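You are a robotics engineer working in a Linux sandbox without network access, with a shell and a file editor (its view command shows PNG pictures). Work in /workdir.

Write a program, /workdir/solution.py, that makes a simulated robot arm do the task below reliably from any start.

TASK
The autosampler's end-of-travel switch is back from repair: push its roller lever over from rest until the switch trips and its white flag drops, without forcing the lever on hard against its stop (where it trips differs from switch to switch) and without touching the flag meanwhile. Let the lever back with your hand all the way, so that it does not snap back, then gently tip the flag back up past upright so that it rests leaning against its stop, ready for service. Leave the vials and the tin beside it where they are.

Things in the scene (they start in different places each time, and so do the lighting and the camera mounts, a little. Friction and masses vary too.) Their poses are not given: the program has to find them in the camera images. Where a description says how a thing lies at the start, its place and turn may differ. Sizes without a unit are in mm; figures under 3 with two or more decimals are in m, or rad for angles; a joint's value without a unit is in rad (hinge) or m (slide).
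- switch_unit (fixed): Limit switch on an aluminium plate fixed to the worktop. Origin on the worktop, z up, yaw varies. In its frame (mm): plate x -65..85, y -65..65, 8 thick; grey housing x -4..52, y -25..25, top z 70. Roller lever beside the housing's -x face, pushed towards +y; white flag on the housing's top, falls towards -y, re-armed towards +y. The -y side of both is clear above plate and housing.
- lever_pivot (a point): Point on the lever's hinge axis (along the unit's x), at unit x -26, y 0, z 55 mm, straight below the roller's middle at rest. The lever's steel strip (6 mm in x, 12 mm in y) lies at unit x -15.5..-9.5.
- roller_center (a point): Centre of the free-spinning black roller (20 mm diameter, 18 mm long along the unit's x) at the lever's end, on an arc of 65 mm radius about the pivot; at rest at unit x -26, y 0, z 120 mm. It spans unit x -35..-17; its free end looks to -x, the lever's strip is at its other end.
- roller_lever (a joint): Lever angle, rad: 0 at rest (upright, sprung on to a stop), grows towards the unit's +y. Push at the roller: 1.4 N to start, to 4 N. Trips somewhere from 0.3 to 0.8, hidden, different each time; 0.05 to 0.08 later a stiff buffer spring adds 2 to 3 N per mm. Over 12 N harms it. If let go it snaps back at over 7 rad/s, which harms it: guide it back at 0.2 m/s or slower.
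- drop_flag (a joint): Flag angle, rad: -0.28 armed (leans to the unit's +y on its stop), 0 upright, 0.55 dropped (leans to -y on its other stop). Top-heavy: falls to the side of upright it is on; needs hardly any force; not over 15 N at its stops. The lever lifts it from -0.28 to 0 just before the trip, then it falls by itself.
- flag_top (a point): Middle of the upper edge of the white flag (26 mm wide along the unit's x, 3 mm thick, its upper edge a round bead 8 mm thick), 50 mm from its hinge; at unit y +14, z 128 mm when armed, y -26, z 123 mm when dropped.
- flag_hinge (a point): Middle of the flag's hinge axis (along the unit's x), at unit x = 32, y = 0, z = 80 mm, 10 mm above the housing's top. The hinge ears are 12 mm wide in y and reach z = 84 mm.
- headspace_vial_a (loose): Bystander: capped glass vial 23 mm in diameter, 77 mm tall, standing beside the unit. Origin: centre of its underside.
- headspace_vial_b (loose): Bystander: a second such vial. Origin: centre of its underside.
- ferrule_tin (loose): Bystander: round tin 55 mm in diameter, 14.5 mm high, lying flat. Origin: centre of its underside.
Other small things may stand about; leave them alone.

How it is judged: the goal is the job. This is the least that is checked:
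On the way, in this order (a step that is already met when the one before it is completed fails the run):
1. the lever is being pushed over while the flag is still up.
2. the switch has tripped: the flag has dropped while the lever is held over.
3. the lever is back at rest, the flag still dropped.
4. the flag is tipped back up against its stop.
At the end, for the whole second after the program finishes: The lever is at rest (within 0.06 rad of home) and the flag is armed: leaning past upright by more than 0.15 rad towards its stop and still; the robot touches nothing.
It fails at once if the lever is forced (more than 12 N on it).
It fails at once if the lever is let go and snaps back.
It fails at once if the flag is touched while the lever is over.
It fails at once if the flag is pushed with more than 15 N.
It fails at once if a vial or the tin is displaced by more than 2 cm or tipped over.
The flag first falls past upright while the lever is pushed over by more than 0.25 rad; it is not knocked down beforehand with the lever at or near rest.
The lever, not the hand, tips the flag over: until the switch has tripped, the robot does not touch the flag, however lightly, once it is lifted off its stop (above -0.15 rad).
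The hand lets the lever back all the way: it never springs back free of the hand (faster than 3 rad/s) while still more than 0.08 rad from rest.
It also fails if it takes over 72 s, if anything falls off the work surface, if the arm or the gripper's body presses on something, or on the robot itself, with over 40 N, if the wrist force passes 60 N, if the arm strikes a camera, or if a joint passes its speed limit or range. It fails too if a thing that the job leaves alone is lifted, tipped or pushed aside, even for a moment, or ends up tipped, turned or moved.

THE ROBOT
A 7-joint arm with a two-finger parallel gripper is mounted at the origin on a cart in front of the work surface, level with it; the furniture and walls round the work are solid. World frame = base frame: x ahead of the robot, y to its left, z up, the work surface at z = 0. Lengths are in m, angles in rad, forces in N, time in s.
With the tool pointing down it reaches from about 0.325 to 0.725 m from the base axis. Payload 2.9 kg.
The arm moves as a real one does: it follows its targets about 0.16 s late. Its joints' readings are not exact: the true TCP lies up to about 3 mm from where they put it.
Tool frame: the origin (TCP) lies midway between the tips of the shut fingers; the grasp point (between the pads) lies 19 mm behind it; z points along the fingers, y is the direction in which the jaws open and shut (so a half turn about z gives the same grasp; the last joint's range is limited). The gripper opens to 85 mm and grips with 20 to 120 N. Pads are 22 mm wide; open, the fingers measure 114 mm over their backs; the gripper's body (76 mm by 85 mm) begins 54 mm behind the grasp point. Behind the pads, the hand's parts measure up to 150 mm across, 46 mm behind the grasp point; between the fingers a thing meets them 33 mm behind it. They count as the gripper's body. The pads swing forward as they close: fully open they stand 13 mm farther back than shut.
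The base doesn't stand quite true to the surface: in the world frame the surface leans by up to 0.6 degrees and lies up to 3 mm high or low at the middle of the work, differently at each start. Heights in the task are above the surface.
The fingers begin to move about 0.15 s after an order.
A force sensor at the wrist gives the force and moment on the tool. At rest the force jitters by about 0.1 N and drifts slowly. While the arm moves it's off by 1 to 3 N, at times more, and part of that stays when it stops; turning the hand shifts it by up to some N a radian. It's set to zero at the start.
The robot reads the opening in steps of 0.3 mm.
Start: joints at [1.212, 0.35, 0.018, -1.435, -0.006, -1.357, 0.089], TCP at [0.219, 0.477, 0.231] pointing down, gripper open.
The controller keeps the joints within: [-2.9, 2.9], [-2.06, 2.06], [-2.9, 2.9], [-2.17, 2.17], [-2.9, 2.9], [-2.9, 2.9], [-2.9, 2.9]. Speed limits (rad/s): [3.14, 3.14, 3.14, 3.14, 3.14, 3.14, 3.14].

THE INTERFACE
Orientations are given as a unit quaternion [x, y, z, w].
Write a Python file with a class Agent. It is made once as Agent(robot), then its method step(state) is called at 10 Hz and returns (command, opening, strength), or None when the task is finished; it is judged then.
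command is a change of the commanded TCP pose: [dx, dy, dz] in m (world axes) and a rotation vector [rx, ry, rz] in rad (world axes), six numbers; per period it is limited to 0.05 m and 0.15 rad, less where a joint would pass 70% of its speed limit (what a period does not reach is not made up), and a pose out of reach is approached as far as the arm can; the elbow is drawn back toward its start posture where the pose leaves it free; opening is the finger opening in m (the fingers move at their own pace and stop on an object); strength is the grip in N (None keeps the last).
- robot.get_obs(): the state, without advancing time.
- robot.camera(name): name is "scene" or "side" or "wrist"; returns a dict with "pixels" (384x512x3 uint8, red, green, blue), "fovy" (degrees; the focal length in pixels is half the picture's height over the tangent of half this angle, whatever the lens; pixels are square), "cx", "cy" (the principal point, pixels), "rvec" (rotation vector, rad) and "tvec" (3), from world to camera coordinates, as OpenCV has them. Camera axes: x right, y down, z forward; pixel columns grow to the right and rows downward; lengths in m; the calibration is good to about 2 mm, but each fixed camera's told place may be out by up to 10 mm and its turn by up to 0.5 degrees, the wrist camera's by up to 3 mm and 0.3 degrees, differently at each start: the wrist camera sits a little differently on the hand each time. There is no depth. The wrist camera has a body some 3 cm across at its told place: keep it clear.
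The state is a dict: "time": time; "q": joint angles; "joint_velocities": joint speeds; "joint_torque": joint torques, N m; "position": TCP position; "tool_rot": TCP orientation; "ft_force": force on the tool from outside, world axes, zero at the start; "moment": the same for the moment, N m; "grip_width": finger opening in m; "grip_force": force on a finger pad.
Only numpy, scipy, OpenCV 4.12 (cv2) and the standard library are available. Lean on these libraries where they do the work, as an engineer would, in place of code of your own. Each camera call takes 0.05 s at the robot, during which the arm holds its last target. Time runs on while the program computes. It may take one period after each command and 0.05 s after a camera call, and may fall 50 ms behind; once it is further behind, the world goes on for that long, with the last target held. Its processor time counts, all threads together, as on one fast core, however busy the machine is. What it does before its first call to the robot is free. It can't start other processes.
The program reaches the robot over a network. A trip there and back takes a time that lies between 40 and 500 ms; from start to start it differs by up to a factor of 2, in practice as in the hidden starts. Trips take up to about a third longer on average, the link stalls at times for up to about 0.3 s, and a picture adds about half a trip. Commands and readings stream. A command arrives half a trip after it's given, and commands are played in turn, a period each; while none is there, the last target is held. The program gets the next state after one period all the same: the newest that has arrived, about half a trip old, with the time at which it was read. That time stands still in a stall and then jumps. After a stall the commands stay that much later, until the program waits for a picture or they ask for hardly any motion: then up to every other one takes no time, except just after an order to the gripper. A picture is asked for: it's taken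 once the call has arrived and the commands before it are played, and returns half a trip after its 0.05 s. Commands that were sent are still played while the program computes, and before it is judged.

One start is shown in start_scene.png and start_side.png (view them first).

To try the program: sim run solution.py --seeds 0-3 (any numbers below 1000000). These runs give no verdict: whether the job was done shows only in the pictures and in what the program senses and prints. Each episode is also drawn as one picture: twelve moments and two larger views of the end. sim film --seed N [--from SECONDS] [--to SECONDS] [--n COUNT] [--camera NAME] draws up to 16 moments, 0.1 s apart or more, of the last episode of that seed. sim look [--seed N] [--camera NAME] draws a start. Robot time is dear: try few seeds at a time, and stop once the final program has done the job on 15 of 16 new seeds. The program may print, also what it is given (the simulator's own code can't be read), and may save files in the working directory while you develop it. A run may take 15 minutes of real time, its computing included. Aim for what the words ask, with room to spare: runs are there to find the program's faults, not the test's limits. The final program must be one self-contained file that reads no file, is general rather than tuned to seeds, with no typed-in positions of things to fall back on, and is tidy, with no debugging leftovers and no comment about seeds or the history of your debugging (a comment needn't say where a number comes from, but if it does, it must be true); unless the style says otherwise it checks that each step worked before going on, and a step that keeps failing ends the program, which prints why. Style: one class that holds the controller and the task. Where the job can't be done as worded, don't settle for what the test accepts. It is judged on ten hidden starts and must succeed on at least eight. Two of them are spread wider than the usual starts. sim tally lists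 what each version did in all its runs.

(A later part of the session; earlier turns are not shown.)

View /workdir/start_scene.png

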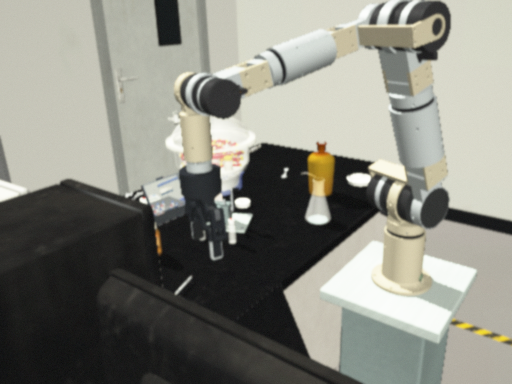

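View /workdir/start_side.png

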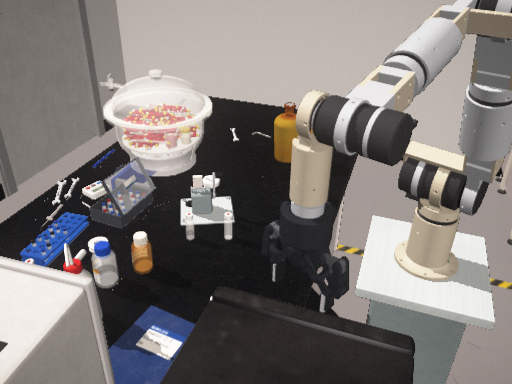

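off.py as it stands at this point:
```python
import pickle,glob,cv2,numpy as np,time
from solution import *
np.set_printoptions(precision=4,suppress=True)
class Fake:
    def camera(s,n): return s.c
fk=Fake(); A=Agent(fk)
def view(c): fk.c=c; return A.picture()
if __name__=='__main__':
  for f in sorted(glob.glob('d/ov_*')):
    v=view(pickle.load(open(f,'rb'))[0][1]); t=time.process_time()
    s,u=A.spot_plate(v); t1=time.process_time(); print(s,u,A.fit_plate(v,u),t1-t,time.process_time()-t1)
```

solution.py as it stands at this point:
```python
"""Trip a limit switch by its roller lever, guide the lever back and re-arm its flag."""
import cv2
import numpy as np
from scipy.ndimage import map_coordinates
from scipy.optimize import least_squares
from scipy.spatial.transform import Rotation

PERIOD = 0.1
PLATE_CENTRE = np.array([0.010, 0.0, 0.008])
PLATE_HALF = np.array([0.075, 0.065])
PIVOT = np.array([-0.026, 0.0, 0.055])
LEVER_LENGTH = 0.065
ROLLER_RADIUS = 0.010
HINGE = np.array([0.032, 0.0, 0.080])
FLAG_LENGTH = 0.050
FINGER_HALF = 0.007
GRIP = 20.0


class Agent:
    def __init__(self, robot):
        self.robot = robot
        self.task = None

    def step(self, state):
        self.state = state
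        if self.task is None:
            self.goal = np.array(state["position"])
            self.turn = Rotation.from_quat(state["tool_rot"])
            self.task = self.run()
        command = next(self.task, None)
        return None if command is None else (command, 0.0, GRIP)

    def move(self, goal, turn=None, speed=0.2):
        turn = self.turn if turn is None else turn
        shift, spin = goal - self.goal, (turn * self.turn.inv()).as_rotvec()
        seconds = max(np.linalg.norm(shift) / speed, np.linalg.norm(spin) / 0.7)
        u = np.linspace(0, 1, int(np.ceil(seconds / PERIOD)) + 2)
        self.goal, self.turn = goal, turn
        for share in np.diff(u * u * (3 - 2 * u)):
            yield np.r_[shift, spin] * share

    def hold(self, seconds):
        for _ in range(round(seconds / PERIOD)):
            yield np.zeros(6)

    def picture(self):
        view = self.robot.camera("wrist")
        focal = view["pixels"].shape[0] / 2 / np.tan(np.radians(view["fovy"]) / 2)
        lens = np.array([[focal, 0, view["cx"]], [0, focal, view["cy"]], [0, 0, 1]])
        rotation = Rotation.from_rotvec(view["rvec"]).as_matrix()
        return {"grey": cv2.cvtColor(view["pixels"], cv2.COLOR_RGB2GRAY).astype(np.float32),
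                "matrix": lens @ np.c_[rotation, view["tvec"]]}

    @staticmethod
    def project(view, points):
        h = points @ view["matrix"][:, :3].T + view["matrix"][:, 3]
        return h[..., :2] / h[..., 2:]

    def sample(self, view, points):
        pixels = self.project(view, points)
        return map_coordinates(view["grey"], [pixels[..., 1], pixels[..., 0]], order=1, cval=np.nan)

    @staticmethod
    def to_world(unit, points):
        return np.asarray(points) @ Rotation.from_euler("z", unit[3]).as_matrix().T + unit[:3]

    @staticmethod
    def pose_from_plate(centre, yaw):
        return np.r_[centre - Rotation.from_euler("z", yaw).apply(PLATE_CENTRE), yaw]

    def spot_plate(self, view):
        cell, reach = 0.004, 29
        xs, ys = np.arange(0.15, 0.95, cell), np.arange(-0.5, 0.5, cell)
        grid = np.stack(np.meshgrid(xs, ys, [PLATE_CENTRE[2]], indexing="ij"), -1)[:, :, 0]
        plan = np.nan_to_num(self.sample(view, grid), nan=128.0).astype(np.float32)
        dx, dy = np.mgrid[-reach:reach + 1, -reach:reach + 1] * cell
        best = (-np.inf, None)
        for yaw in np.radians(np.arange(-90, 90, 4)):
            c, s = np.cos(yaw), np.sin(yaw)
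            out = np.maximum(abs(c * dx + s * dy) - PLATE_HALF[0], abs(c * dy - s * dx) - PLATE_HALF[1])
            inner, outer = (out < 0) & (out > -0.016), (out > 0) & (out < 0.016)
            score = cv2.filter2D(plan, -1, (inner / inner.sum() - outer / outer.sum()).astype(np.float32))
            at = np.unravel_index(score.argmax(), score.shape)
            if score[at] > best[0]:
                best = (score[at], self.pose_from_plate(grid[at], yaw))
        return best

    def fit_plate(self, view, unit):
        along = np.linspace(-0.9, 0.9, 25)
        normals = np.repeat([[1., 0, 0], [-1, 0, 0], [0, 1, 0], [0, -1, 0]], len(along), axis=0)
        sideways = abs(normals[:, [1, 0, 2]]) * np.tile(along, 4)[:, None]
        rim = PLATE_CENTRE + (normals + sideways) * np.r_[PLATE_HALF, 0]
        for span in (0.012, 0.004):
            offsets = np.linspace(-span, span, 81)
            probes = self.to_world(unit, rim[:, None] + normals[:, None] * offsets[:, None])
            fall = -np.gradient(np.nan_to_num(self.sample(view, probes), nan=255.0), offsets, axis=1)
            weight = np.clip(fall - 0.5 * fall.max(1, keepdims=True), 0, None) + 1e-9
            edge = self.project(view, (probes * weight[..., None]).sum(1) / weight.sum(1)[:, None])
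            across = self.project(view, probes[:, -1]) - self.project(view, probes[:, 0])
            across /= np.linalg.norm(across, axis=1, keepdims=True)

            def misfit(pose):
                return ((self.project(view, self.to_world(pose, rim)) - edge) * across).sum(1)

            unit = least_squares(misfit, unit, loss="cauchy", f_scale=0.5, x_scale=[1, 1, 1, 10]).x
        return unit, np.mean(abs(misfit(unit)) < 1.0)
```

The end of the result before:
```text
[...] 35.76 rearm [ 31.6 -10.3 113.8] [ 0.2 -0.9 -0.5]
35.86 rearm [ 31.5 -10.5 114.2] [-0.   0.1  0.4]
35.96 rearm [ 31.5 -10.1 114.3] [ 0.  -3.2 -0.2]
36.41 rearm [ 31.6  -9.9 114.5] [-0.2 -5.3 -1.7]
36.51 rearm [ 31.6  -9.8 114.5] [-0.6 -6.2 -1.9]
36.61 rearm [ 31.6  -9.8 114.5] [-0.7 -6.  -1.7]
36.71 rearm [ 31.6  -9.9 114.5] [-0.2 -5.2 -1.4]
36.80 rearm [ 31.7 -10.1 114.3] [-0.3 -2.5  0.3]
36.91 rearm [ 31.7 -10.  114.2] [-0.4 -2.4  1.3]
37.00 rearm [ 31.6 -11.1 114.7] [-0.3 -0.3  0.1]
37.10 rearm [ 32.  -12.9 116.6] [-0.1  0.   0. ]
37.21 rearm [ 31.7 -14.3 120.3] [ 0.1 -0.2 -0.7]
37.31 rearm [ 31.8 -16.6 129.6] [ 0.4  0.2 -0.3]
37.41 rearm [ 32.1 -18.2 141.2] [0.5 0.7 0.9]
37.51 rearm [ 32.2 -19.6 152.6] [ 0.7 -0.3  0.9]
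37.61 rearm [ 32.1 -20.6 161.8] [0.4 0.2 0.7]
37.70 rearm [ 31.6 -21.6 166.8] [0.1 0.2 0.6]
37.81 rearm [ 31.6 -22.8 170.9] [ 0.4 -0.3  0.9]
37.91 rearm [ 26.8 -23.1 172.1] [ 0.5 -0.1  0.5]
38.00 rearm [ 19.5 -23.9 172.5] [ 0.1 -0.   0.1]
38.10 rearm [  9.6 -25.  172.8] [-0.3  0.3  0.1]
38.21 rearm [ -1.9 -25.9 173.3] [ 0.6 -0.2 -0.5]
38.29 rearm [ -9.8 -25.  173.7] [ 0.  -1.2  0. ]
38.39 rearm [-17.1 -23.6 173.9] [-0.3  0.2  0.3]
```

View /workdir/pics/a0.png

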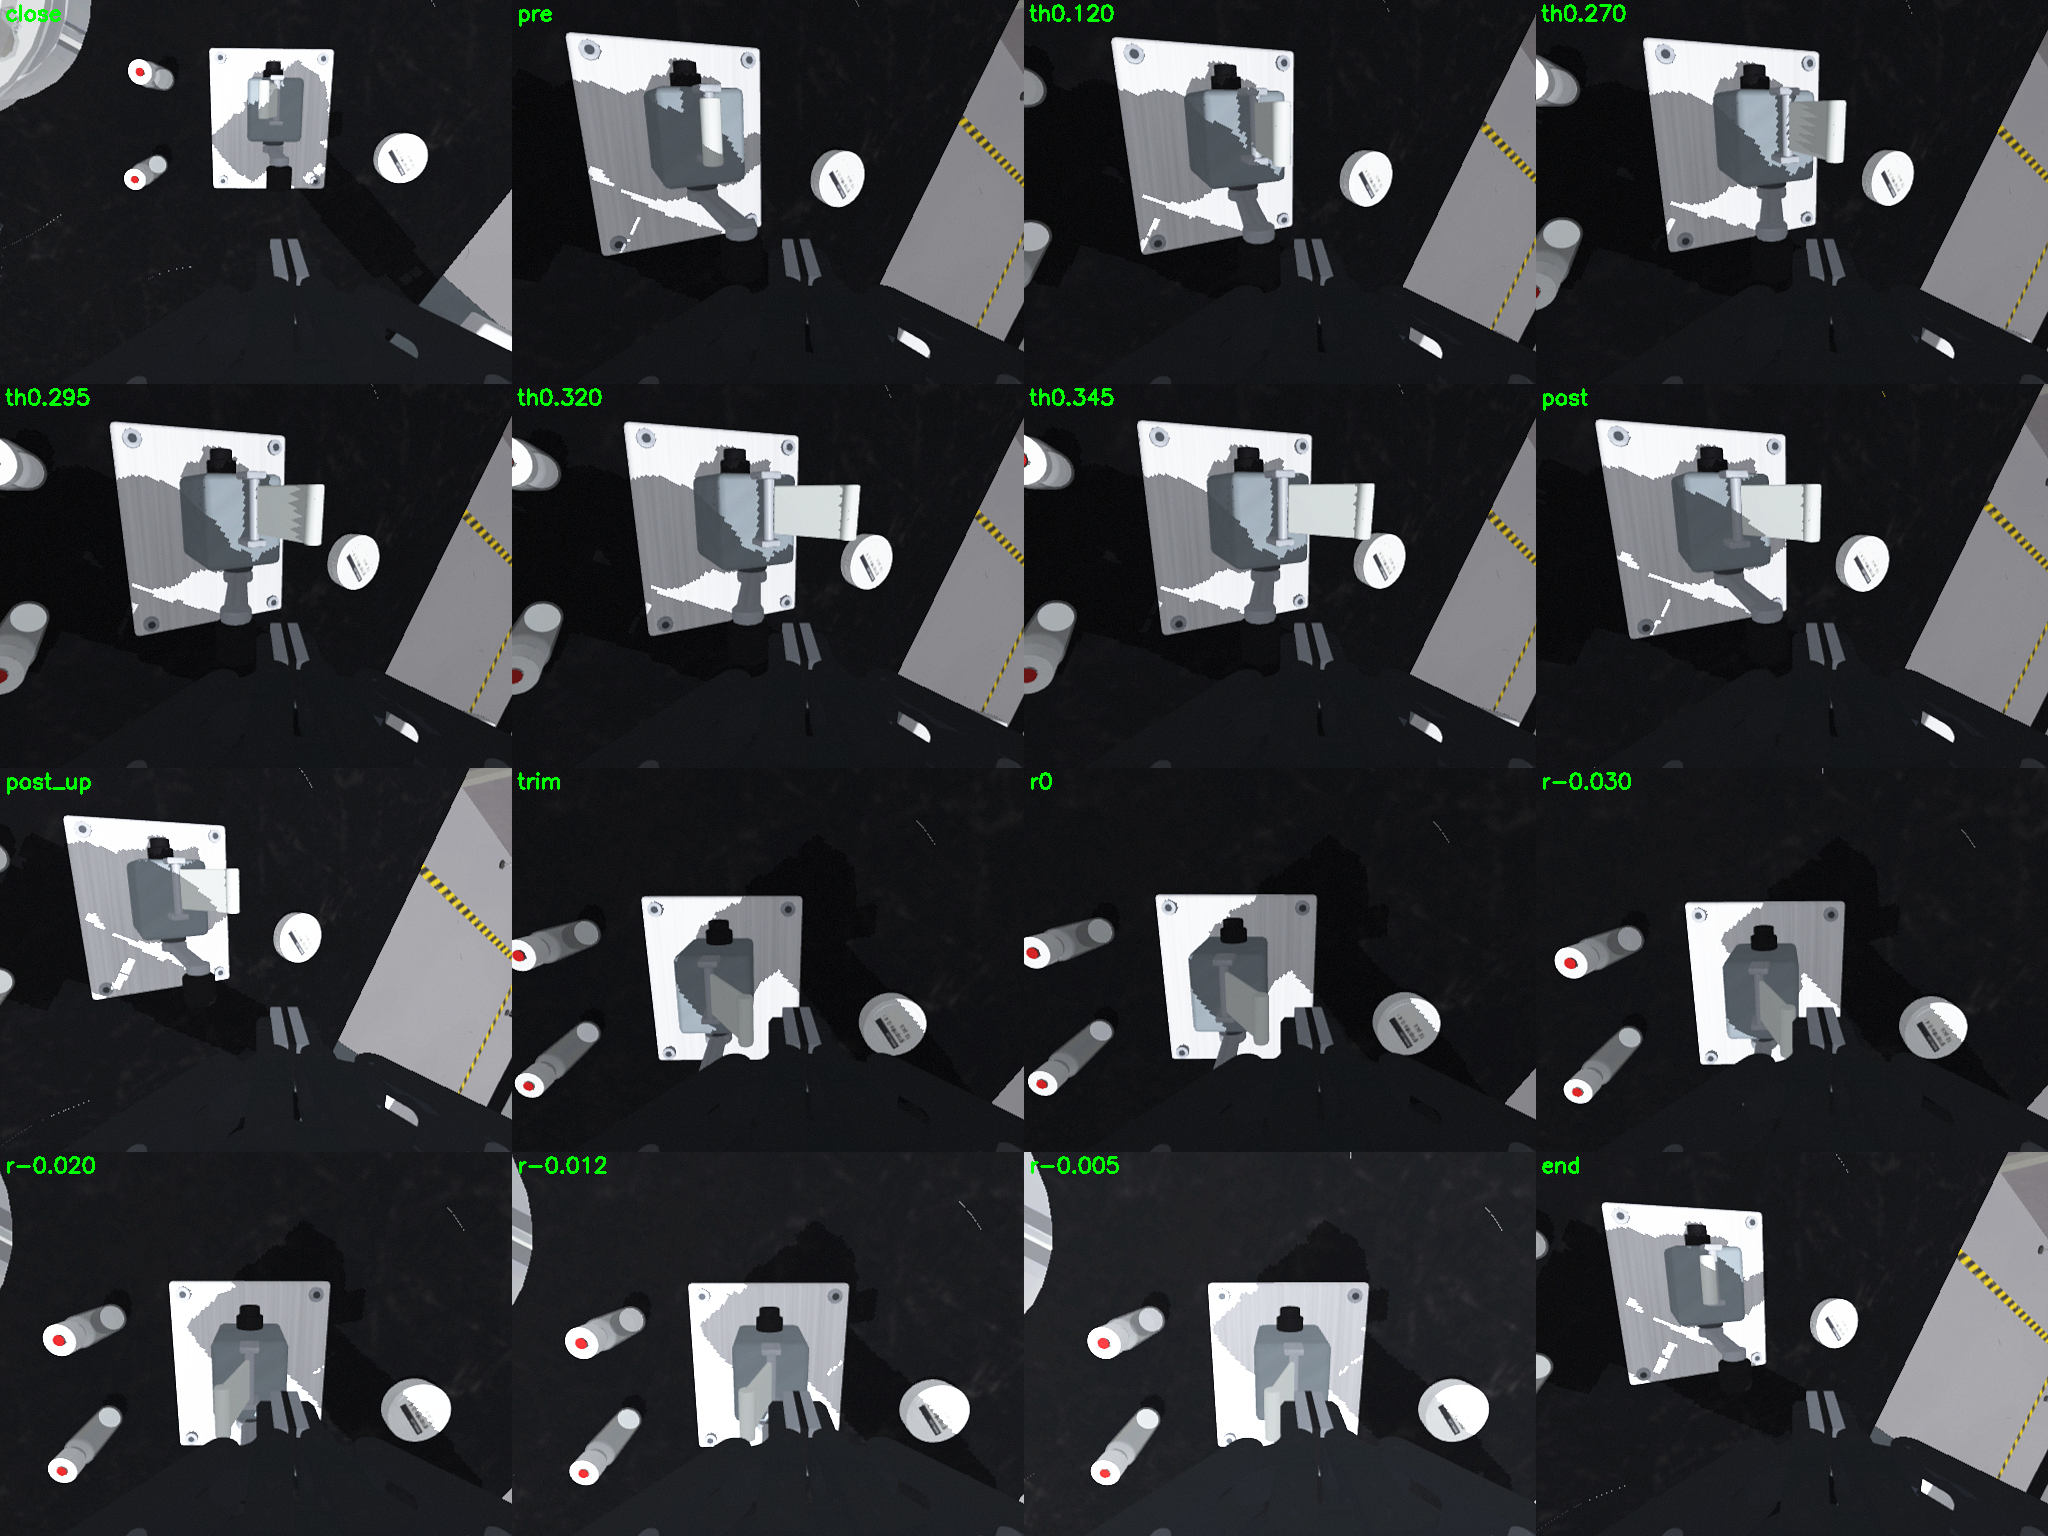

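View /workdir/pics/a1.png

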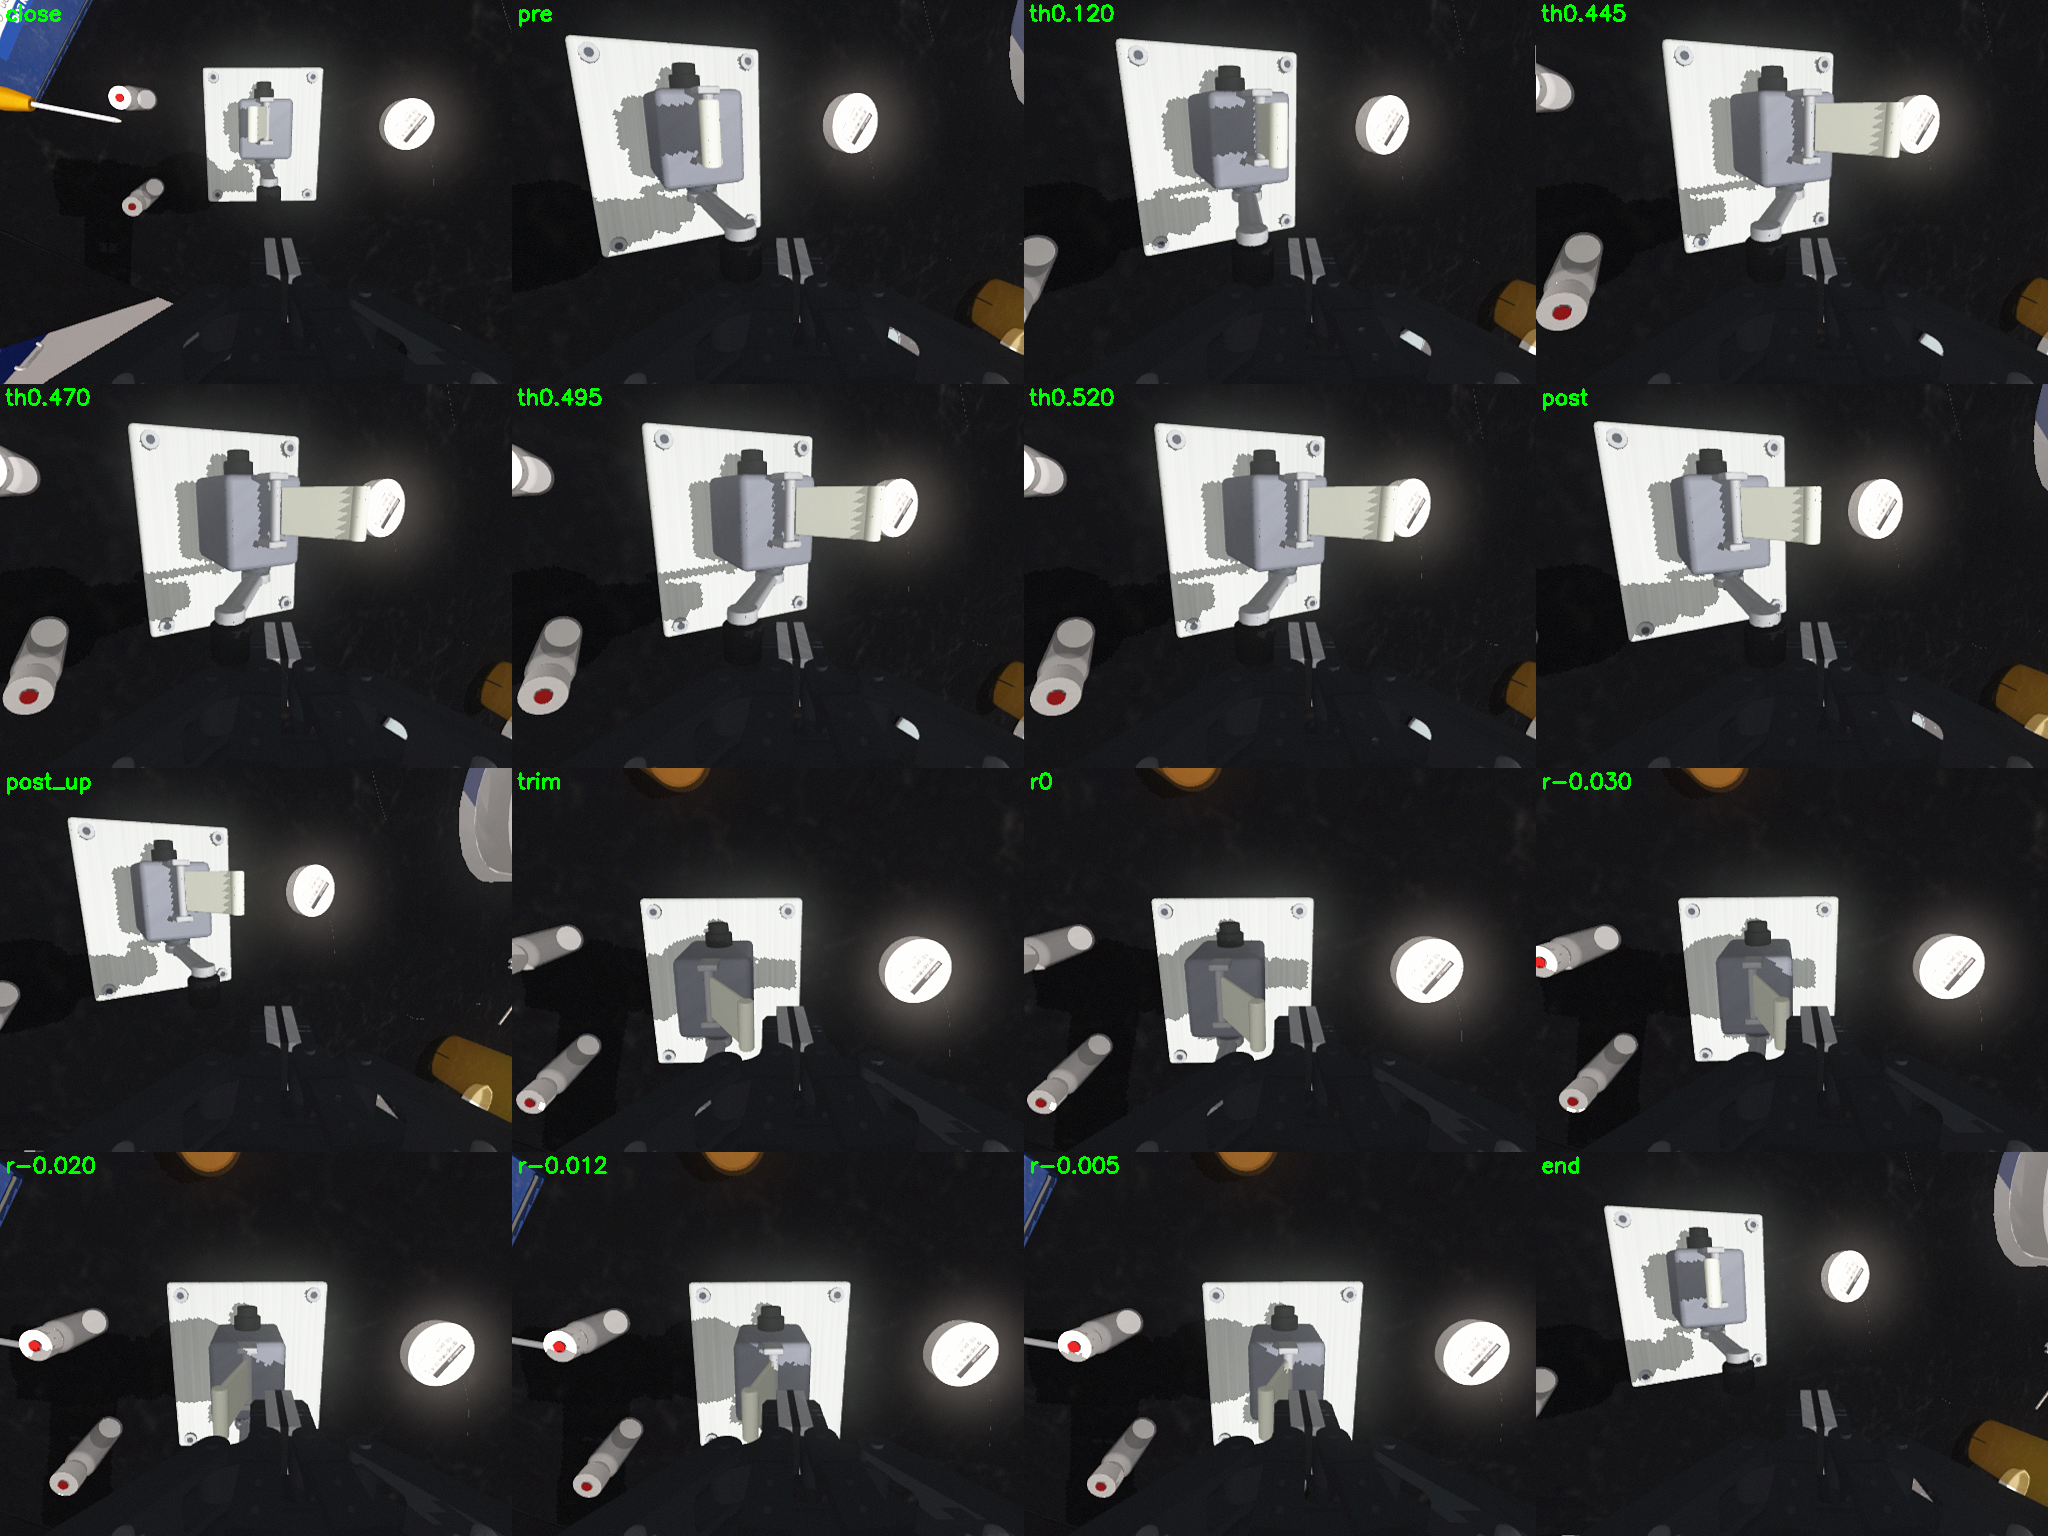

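```bash
cd /workdir; cat > v3.py <<'E'
import pickle,glob,cv2,numpy as np,sys
from scipy.spatial.transform import Rotation as R
from off import *
np.set_printoptions(precision=2,suppress=True,linewidth=150)
out=[]
for k,f in enumerate(sorted(glob.glob('d/ex_*'))[-2:]):
    log,pics,u=pickle.load(open(f,'rb'))
    for tag,c,o,g in pics[:2]+pics[4:7]+pics[-3:]:
        Rc=R.from_rotvec(c['rvec']).as_matrix(); p=-Rc.T@c['tvec']; Rt=R.from_quat(o['tool_rot']).as_matrix()
        print(tag,Rt.T@(p-o['position'])*1000,R.from_matrix(Rt.T@Rc.T).as_euler('xyz',degrees=True))
    for tag,c,o,g in [pics[-7],pics[-3]]:
        v=view(c);Rt=R.from_quat(o['tool_rot']).as_matrix()
        ys,zs=np.meshgrid(np.arange(-40,40,0.1),np.arange(-50,10,0.1))
        P=np.stack([ys*0+11,ys,zs],-1)/1000@Rt.T+o['position']
        im=(np.nan_to_num(A.sample(v,P))/255)**0.5*255; im=cv2.cvtColor(im.astype(np.uint8),8)
        for y in range(0,800,100): cv2.line(im,(y,0),(y,600),(0,0,255),1)
        for z in range(0,600,100): cv2.line(im,(0,z),(800,z),(0,0,255),1)
        out.append(im)
cv2.imwrite('pics/a.png',np.vstack([np.hstack(out[:2]),np.hstack(out[2:])]))
E
python3 v3.py; sim film --seed 1 --from 22 --to 37 --n 6 --camera side
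```

View /workdir/pics/a.png

View /workdir/pics/film_7_1.png

```text
ov [  73.88  -13.93 -144.46] [-16.85  -0.1   90.07]
close [  73.95  -16.23 -142.44] [-16.99   0.07  89.86]
pre [  74.7   -15.17 -142.86] [-16.95   0.04  89.97]
th0.120 [  74.66  -14.74 -143.98] [-16.87  -0.01  89.98]
th0.145 [  74.88  -14.3  -143.62] [-16.94   0.02  90.02]
r-0.012 [  74.82  -14.64 -143.8 ] [-16.9   -0.02  90.  ]
r-0.005 [  74.76  -14.76 -143.79] [-16.9   -0.02  90.  ]
end [  74.5   -14.87 -144.73] [-16.84  -0.23  89.95]
ov [  73.66  -13.74 -144.68] [-16.83  -0.12  90.09]
close [  74.83  -15.14 -143.86] [-16.9   -0.02  89.96]
pre [  74.87  -14.69 -143.88] [-16.88  -0.03  90.01]
th0.120 [  74.75  -14.75 -143.73] [-16.88  -0.03  89.97]
th0.145 [  74.78  -14.66 -143.77] [-16.9   -0.02  89.99]
r-0.012 [  74.66  -14.13 -143.87] [-16.9    0.    90.05]
r-0.005 [  74.83  -14.7  -143.71] [-16.93  -0.06  89.97]
end [  75.62  -15.7  -144.88] [-16.8   -0.18  89.95]
picture: /workdir/pics/part_0_1.png
```

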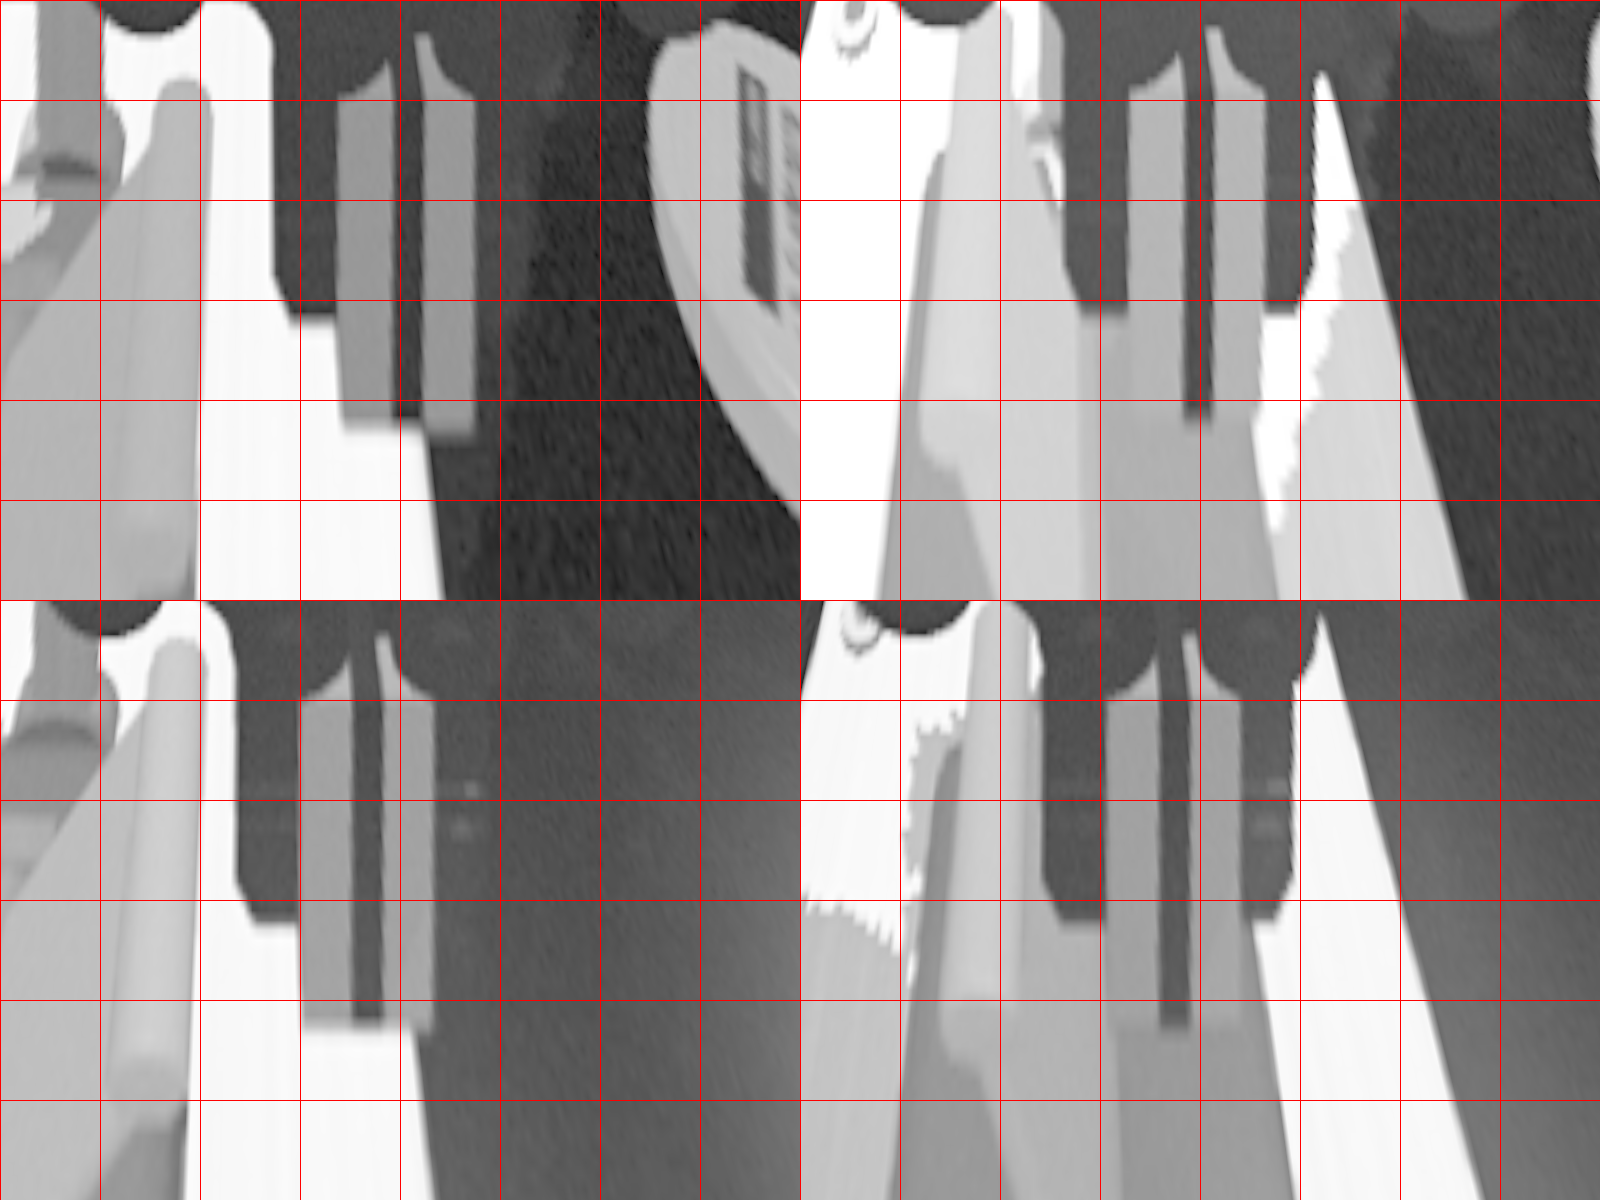

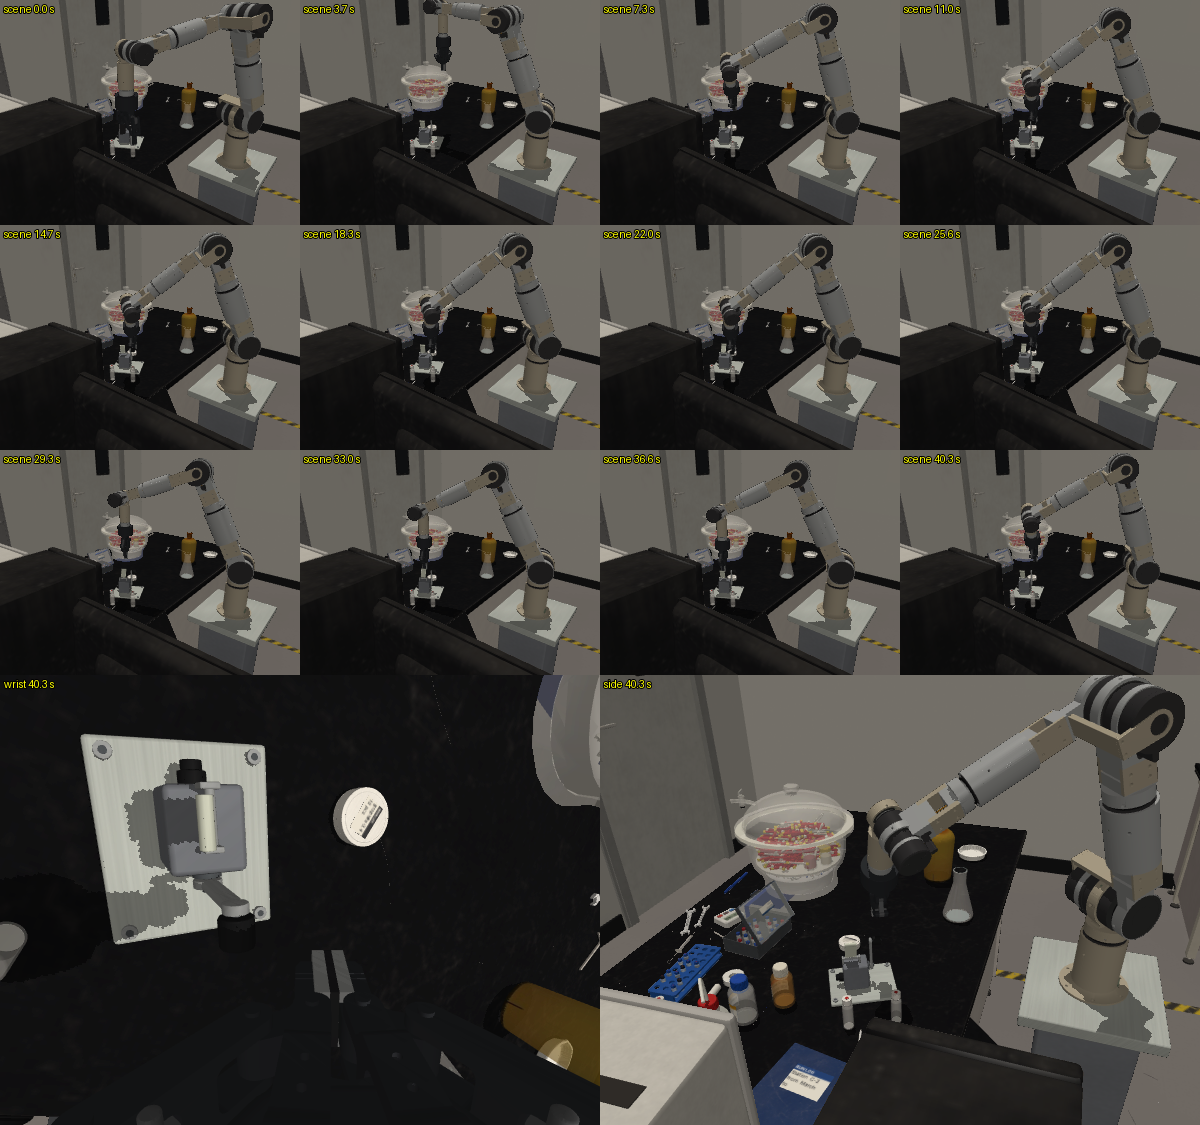

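```bash
cd /workdir; cat > solution.py <<'E'
"""Trip a limit switch by its roller lever, guide the lever back and re-arm its flag.

The wrist camera finds the unit by its plate and reads the flag's angle. Lever and flag are
both pushed along their arcs with the flat back of the shut fingers. Lengths are in m, angles
in rad. The unit's pose is [x, y, z, yaw]; other points are in its frame unless said otherwise.
"""
import cv2
import numpy as np
from scipy.ndimage import map_coordinates
from scipy.optimize import least_squares
from scipy.spatial.transform import Rotation

PERIOD = 0.1
GRIP = 20.0

# The switch unit.
PLATE_CENTRE = np.array([0.010, 0.0, 0.008])
PLATE_HALF = np.array([0.075, 0.065])
HOUSING_TOP = np.array([[-4, -25, 70], [52, -25, 70], [52, 25, 70], [-4, 25, 70]]) / 1000
PIVOT = np.array([-0.026, 0.0, 0.055])
LEVER_LENGTH, ROLLER_RADIUS, ROLLER_HALF = 0.065, 0.010, 0.009
HINGE = np.array([0.032, 0.0, 0.080])
FLAG_LENGTH, BEAD_RADIUS, FLAG_HALF = 0.050, 0.004, 0.013
FLAG_ARMED, FLAG_DROPPED = -0.28, 0.55

# The pushing spot on the back of a shut finger: off the tool's axis, and behind the TCP.
FINGER_BACK, FINGER_RISE = 0.014, 0.025

# The hand's lean towards the unit's +y keeps the finger's back about square to each arc.
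LEVER_LEAN, FLAG_LEAN = 0.45, -0.25
STRIP_MARGIN = 0.003  # The fingers keep this far off the roller's middle, away from the strip.
STANDOFF = 0.010
LIFT = np.array([0.0, 0.0, 0.055])
LEVER_FORCE_LIMIT, FLAG_FORCE_LIMIT = 6.5, 3.0

# World positions of the TCP from which the worktop is searched.
SEARCH_POINTS = [(0.53, 0.0, 0.34), (0.48, -0.18, 0.34), (0.48, 0.18, 0.34)]
ATTEMPTS = 3


class TaskError(Exception):
    """A step has failed and cannot be retried."""


class Agent:
    """The task is a generator that yields one motion command per period."""

    def __init__(self, robot):
        self.robot = robot
        self.task = self.run()
        self.state = None
        self.goal = None
        self.turn = None
        self.unit = None
        self.camera_slip = 0.0

    def step(self, state):
        self.state = state
        try:
            return next(self.task), 0.0, GRIP
        except StopIteration:
            print("Done: the switch tripped, the lever is at rest and the flag is armed.")
        except TaskError as error:
            print(f"Stopped: {error}.")
        return None

    # ---------------------------------------------------------------- vision

    def picture(self):
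        """Take a wrist picture, after all commands have been played, and refresh the state."""
        shot = self.robot.camera("wrist")
        self.state = self.robot.get_obs()
        focal = shot["pixels"].shape[0] / 2 / np.tan(np.radians(shot["fovy"]) / 2)
        lens = np.array([[focal, 0, shot["cx"]], [0, focal, shot["cy"]], [0, 0, 1]])
        rotation = Rotation.from_rotvec(shot["rvec"]).as_matrix()
        offset = shot["tvec"] + np.array([self.camera_slip, 0, 0])
        grey = cv2.cvtColor(shot["pixels"], cv2.COLOR_RGB2GRAY).astype(np.float32)
        return {"grey": grey, "matrix": lens @ np.c_[rotation, offset], "eye": -rotation.T @ offset}

    @staticmethod
    def to_world(unit, points):
        return np.asarray(points) @ Rotation.from_euler("z", unit[3]).as_matrix().T + unit[:3]

    @staticmethod
    def to_unit(unit, points):
        return (points - unit[:3]) @ Rotation.from_euler("z", unit[3]).as_matrix()

    @staticmethod
    def unit_from_plate(centre, yaw):
        return np.r_[centre - Rotation.from_euler("z", yaw).apply(PLATE_CENTRE), yaw]

    @staticmethod
    def project(view, world_points):
        scaled = world_points @ view["matrix"][:, :3].T + view["matrix"][:, 3]
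        return scaled[..., :2] / scaled[..., 2:]

    @staticmethod
    def read(image, pixels, outside=0.0):
        return map_coordinates(image, [pixels[..., 1], pixels[..., 0]], order=1, cval=outside)

    def measure_camera_slip(self, view):
        """How far to the camera's right the two pale pads appear from where they are."""
        across = np.arange(-0.020, 0.020, 0.0002)
        grid = np.stack(np.meshgrid([0.011], across, np.linspace(-0.036, -0.024, 9)), -1).reshape(-1, 3)
        points = Rotation.from_quat(self.state["tool_rot"]).apply(grid) + self.state["position"]
        profile = self.read(view["grey"], self.project(view, points)).reshape(len(across), -1).mean(1)
        off_middle = abs(np.arange(-50, 51) * 0.0002)
        pads = (off_middle > 0.0015) & (off_middle < 0.0068)
        match = cv2.matchTemplate(np.float32(profile), np.float32(pads), cv2.TM_CCOEFF_NORMED).ravel()
        return across[match.argmax() + 50] if match.max() > 0.6 else 0.0

    def spot_plate(self, view):
        """Rough unit pose: the best match of a bright, dark-rimmed rectangle in a plan view."""
        cell, reach, band = 0.004, 29, 0.016
        xs, ys = np.arange(0.15, 0.95, cell), np.arange(-0.6, 0.6, cell)
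        grid = np.stack(np.meshgrid(xs, ys, [PLATE_CENTRE[2]], indexing="ij"), -1)[:, :, 0]
        plan = self.read(view["grey"], self.project(view, grid), outside=128.0)
        dx, dy = np.mgrid[-reach:reach + 1, -reach:reach + 1] * cell
        matches = []
        for yaw in np.radians(np.arange(-90, 90, 4)):
            c, s = np.cos(yaw), np.sin(yaw)
            out = np.maximum(abs(c * dx + s * dy) - PLATE_HALF[0], abs(c * dy - s * dx) - PLATE_HALF[1])
            inner, outer = (out < 0) & (out > -band), (out > 0) & (out < band)
            score = cv2.filter2D(plan, -1, np.float32(inner / inner.sum() - outer / outer.sum()))
            matches.append((score.max(), score.argmax(), yaw))
        _, index, yaw = max(matches)
        return self.unit_from_plate(grid.reshape(-1, 3)[index], yaw)

    def fit_plate(self, view, unit):
        """Fit the pose to the plate's rim; also returns the share of the rim that fits."""
        along = np.linspace(-0.9, 0.9, 25)
        normals = np.repeat([[1.0, 0, 0], [-1, 0, 0], [0, 1, 0], [0, -1, 0]], len(along), axis=0)
        sideways = abs(normals[:, [1, 0, 2]]) * np.tile(along, 4)[:, None]
        rim = PLATE_CENTRE + (normals + sideways) * np.r_[PLATE_HALF, 0]

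        def misfit(pose, edge, across):
            return ((self.project(view, self.to_world(pose, rim)) - edge) * across).sum(1)

        for span in (0.015, 0.004):
            offsets = np.linspace(-span, span, 81)
            probes = self.to_world(unit, rim[:, None] + normals[:, None] * offsets[:, None])
            pixels = self.project(view, probes)
            profile = self.read(view["grey"], pixels, outside=255.0)
            fall = -np.gradient(profile, axis=1)
            weight = np.clip(fall - 0.5 * fall.max(1, keepdims=True), 0, None) + 1e-9
            edge = (pixels * weight[..., None]).sum(1) / weight.sum(1)[:, None]
            across = pixels[:, -1] - pixels[:, 0]
            across /= np.linalg.norm(across, axis=1, keepdims=True)
            fit = least_squares(misfit, unit, args=(edge, across), loss="cauchy", f_scale=0.5,
                                x_scale=[1, 1, 1, 10], max_nfev=30)
            unit = fit.x
        return unit, np.mean((abs(fit.fun) < 1.0) & (profile[:, 0] - profile[:, -1] > 30))

    def edge_score(self, view, unit, starts, ends, slack):
        """How clearly (0 to 1) each segment shows as an edge, at most `slack` pixels off."""
        a, b = (self.project(view, self.to_world(unit, p))[:, None, None] for p in (starts, ends))
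        along = (b - a) / np.linalg.norm(b - a, axis=-1, keepdims=True)
        across = along[..., ::-1] * [1, -1]
        shifts = np.arange(-slack, slack + 0.5)[:, None, None]
        pixels = a + (b - a) * np.linspace(0.1, 0.9, 12)[:, None] + across * shifts
        smooth = cv2.GaussianBlur(view["grey"], (0, 0), 0.8)
        step, ripple = (self.read(smooth, pixels + d) - self.read(smooth, pixels - d) for d in (across, along))
        return (step ** 2 / (step ** 2 + (3 * ripple) ** 2 + 12.0 ** 2)).mean(-1).max(-1)

    def face_right_way(self, views, unit):
        """Of the two poses that the plate allows, the one whose housing is where it is seen."""
        flipped = self.unit_from_plate(self.to_world(unit, PLATE_CENTRE), unit[3] - np.copysign(np.pi, unit[3]))
        ends = np.roll(HOUSING_TOP, 1, axis=0)
        return max((unit, flipped), key=lambda pose: sum(
            self.edge_score(view, pose, HOUSING_TOP, ends, 2).sum() for view in views))

    def flag_scores(self, view):
        angles = np.arange(FLAG_ARMED - 0.12, FLAG_DROPPED + 0.15, 0.01)
        beads = HINGE + FLAG_LENGTH * np.c_[0 * angles, -np.sin(angles), np.cos(angles)]
        outward = np.cross([1, 0, 0], self.to_unit(self.unit, view["eye"]) - beads)
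        outward *= BEAD_RADIUS / np.linalg.norm(outward, axis=1, keepdims=True)
        half = np.array([FLAG_HALF, 0, 0])

        def sides(first, last):
            return sum(self.edge_score(view, self.unit, beads + end + first * outward,
                                       beads + end + last * outward, 4) for end in (half, -half)) / 2

        top = self.edge_score(view, self.unit, beads + outward - half, beads + outward + half, 0)
        return angles, top * sides(-1, 1) * (1 - sides(1.3, 2.8))
E
cat > off.py <<'E'
import pickle,glob,cv2,numpy as np,time,sys
from solution import *
np.set_printoptions(precision=4,suppress=True,linewidth=160)
class Fake:
    def camera(s,n): return s.c
    def get_obs(s): return s.o
fk=Fake(); A=Agent(fk)
def view(c,o=None): fk.c=c; fk.o=o; return A.picture()
if __name__=='__main__':
  for f in sorted(glob.glob('d/ov_*')):
    A.camera_slip=0
    _,c,o=pickle.load(open(f,'rb'))[0]; v=view(c,o)
    u,q=A.fit_plate(v,A.spot_plate(v)); fl=A.unit_from_plate(A.to_world(u,PLATE_CENTRE),u[3]+np.pi)
    print(u,q,A.measure_camera_slip(v),[A.edge_score(v,p,HOUSING_TOP,np.roll(HOUSING_TOP,1,0),2) for p in (u,fl)])
  for f in sorted(glob.glob('d/ex_*')):
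    log,pics,u=pickle.load(open(f,'rb')); A.camera_slip=0
    v=view(*pics[1][1:3]); A.camera_slip=A.measure_camera_slip(v); print('slip',A.camera_slip)
    v=view(*pics[1][1:3]); u,q=A.fit_plate(v,u); A.unit=u; fl=A.unit_from_plate(A.to_world(u,PLATE_CENTRE),u[3]+np.pi)
    print(u,q,[A.edge_score(v,p,HOUSING_TOP,np.roll(HOUSING_TOP,1,0),2) for p in (u,fl)])
    for tag,c,o,g in pics[1:]:
        v=view(c,o); t=time.process_time(); a,s=A.flag_scores(v); t=time.process_time()-t; i=s.argmax()
        u2,q=A.fit_plate(v,u)
        print(tag,'%.2f %.2f second %.2f  t %.3f'%(a[i],s[i],s[abs(a-a[i])>0.12].max(),t),np.round(A.to_unit(u,u2[:3])*1000,1),q,'slip %.1f'%(A.measure_camera_slip(v)*1000))
E
python3 off.py
```

```text
Traceback (most recent call last):
  File "/workdir/off.py", line 7, in <module>
    fk=Fake(); A=Agent(fk)
                 ~~~~~^^^^
  File "/workdir/solution.py", line 50, in __init__
    self.task = self.run()
                ^^^^^^^^
AttributeError: 'Agent' object has no attribute 'run'
```

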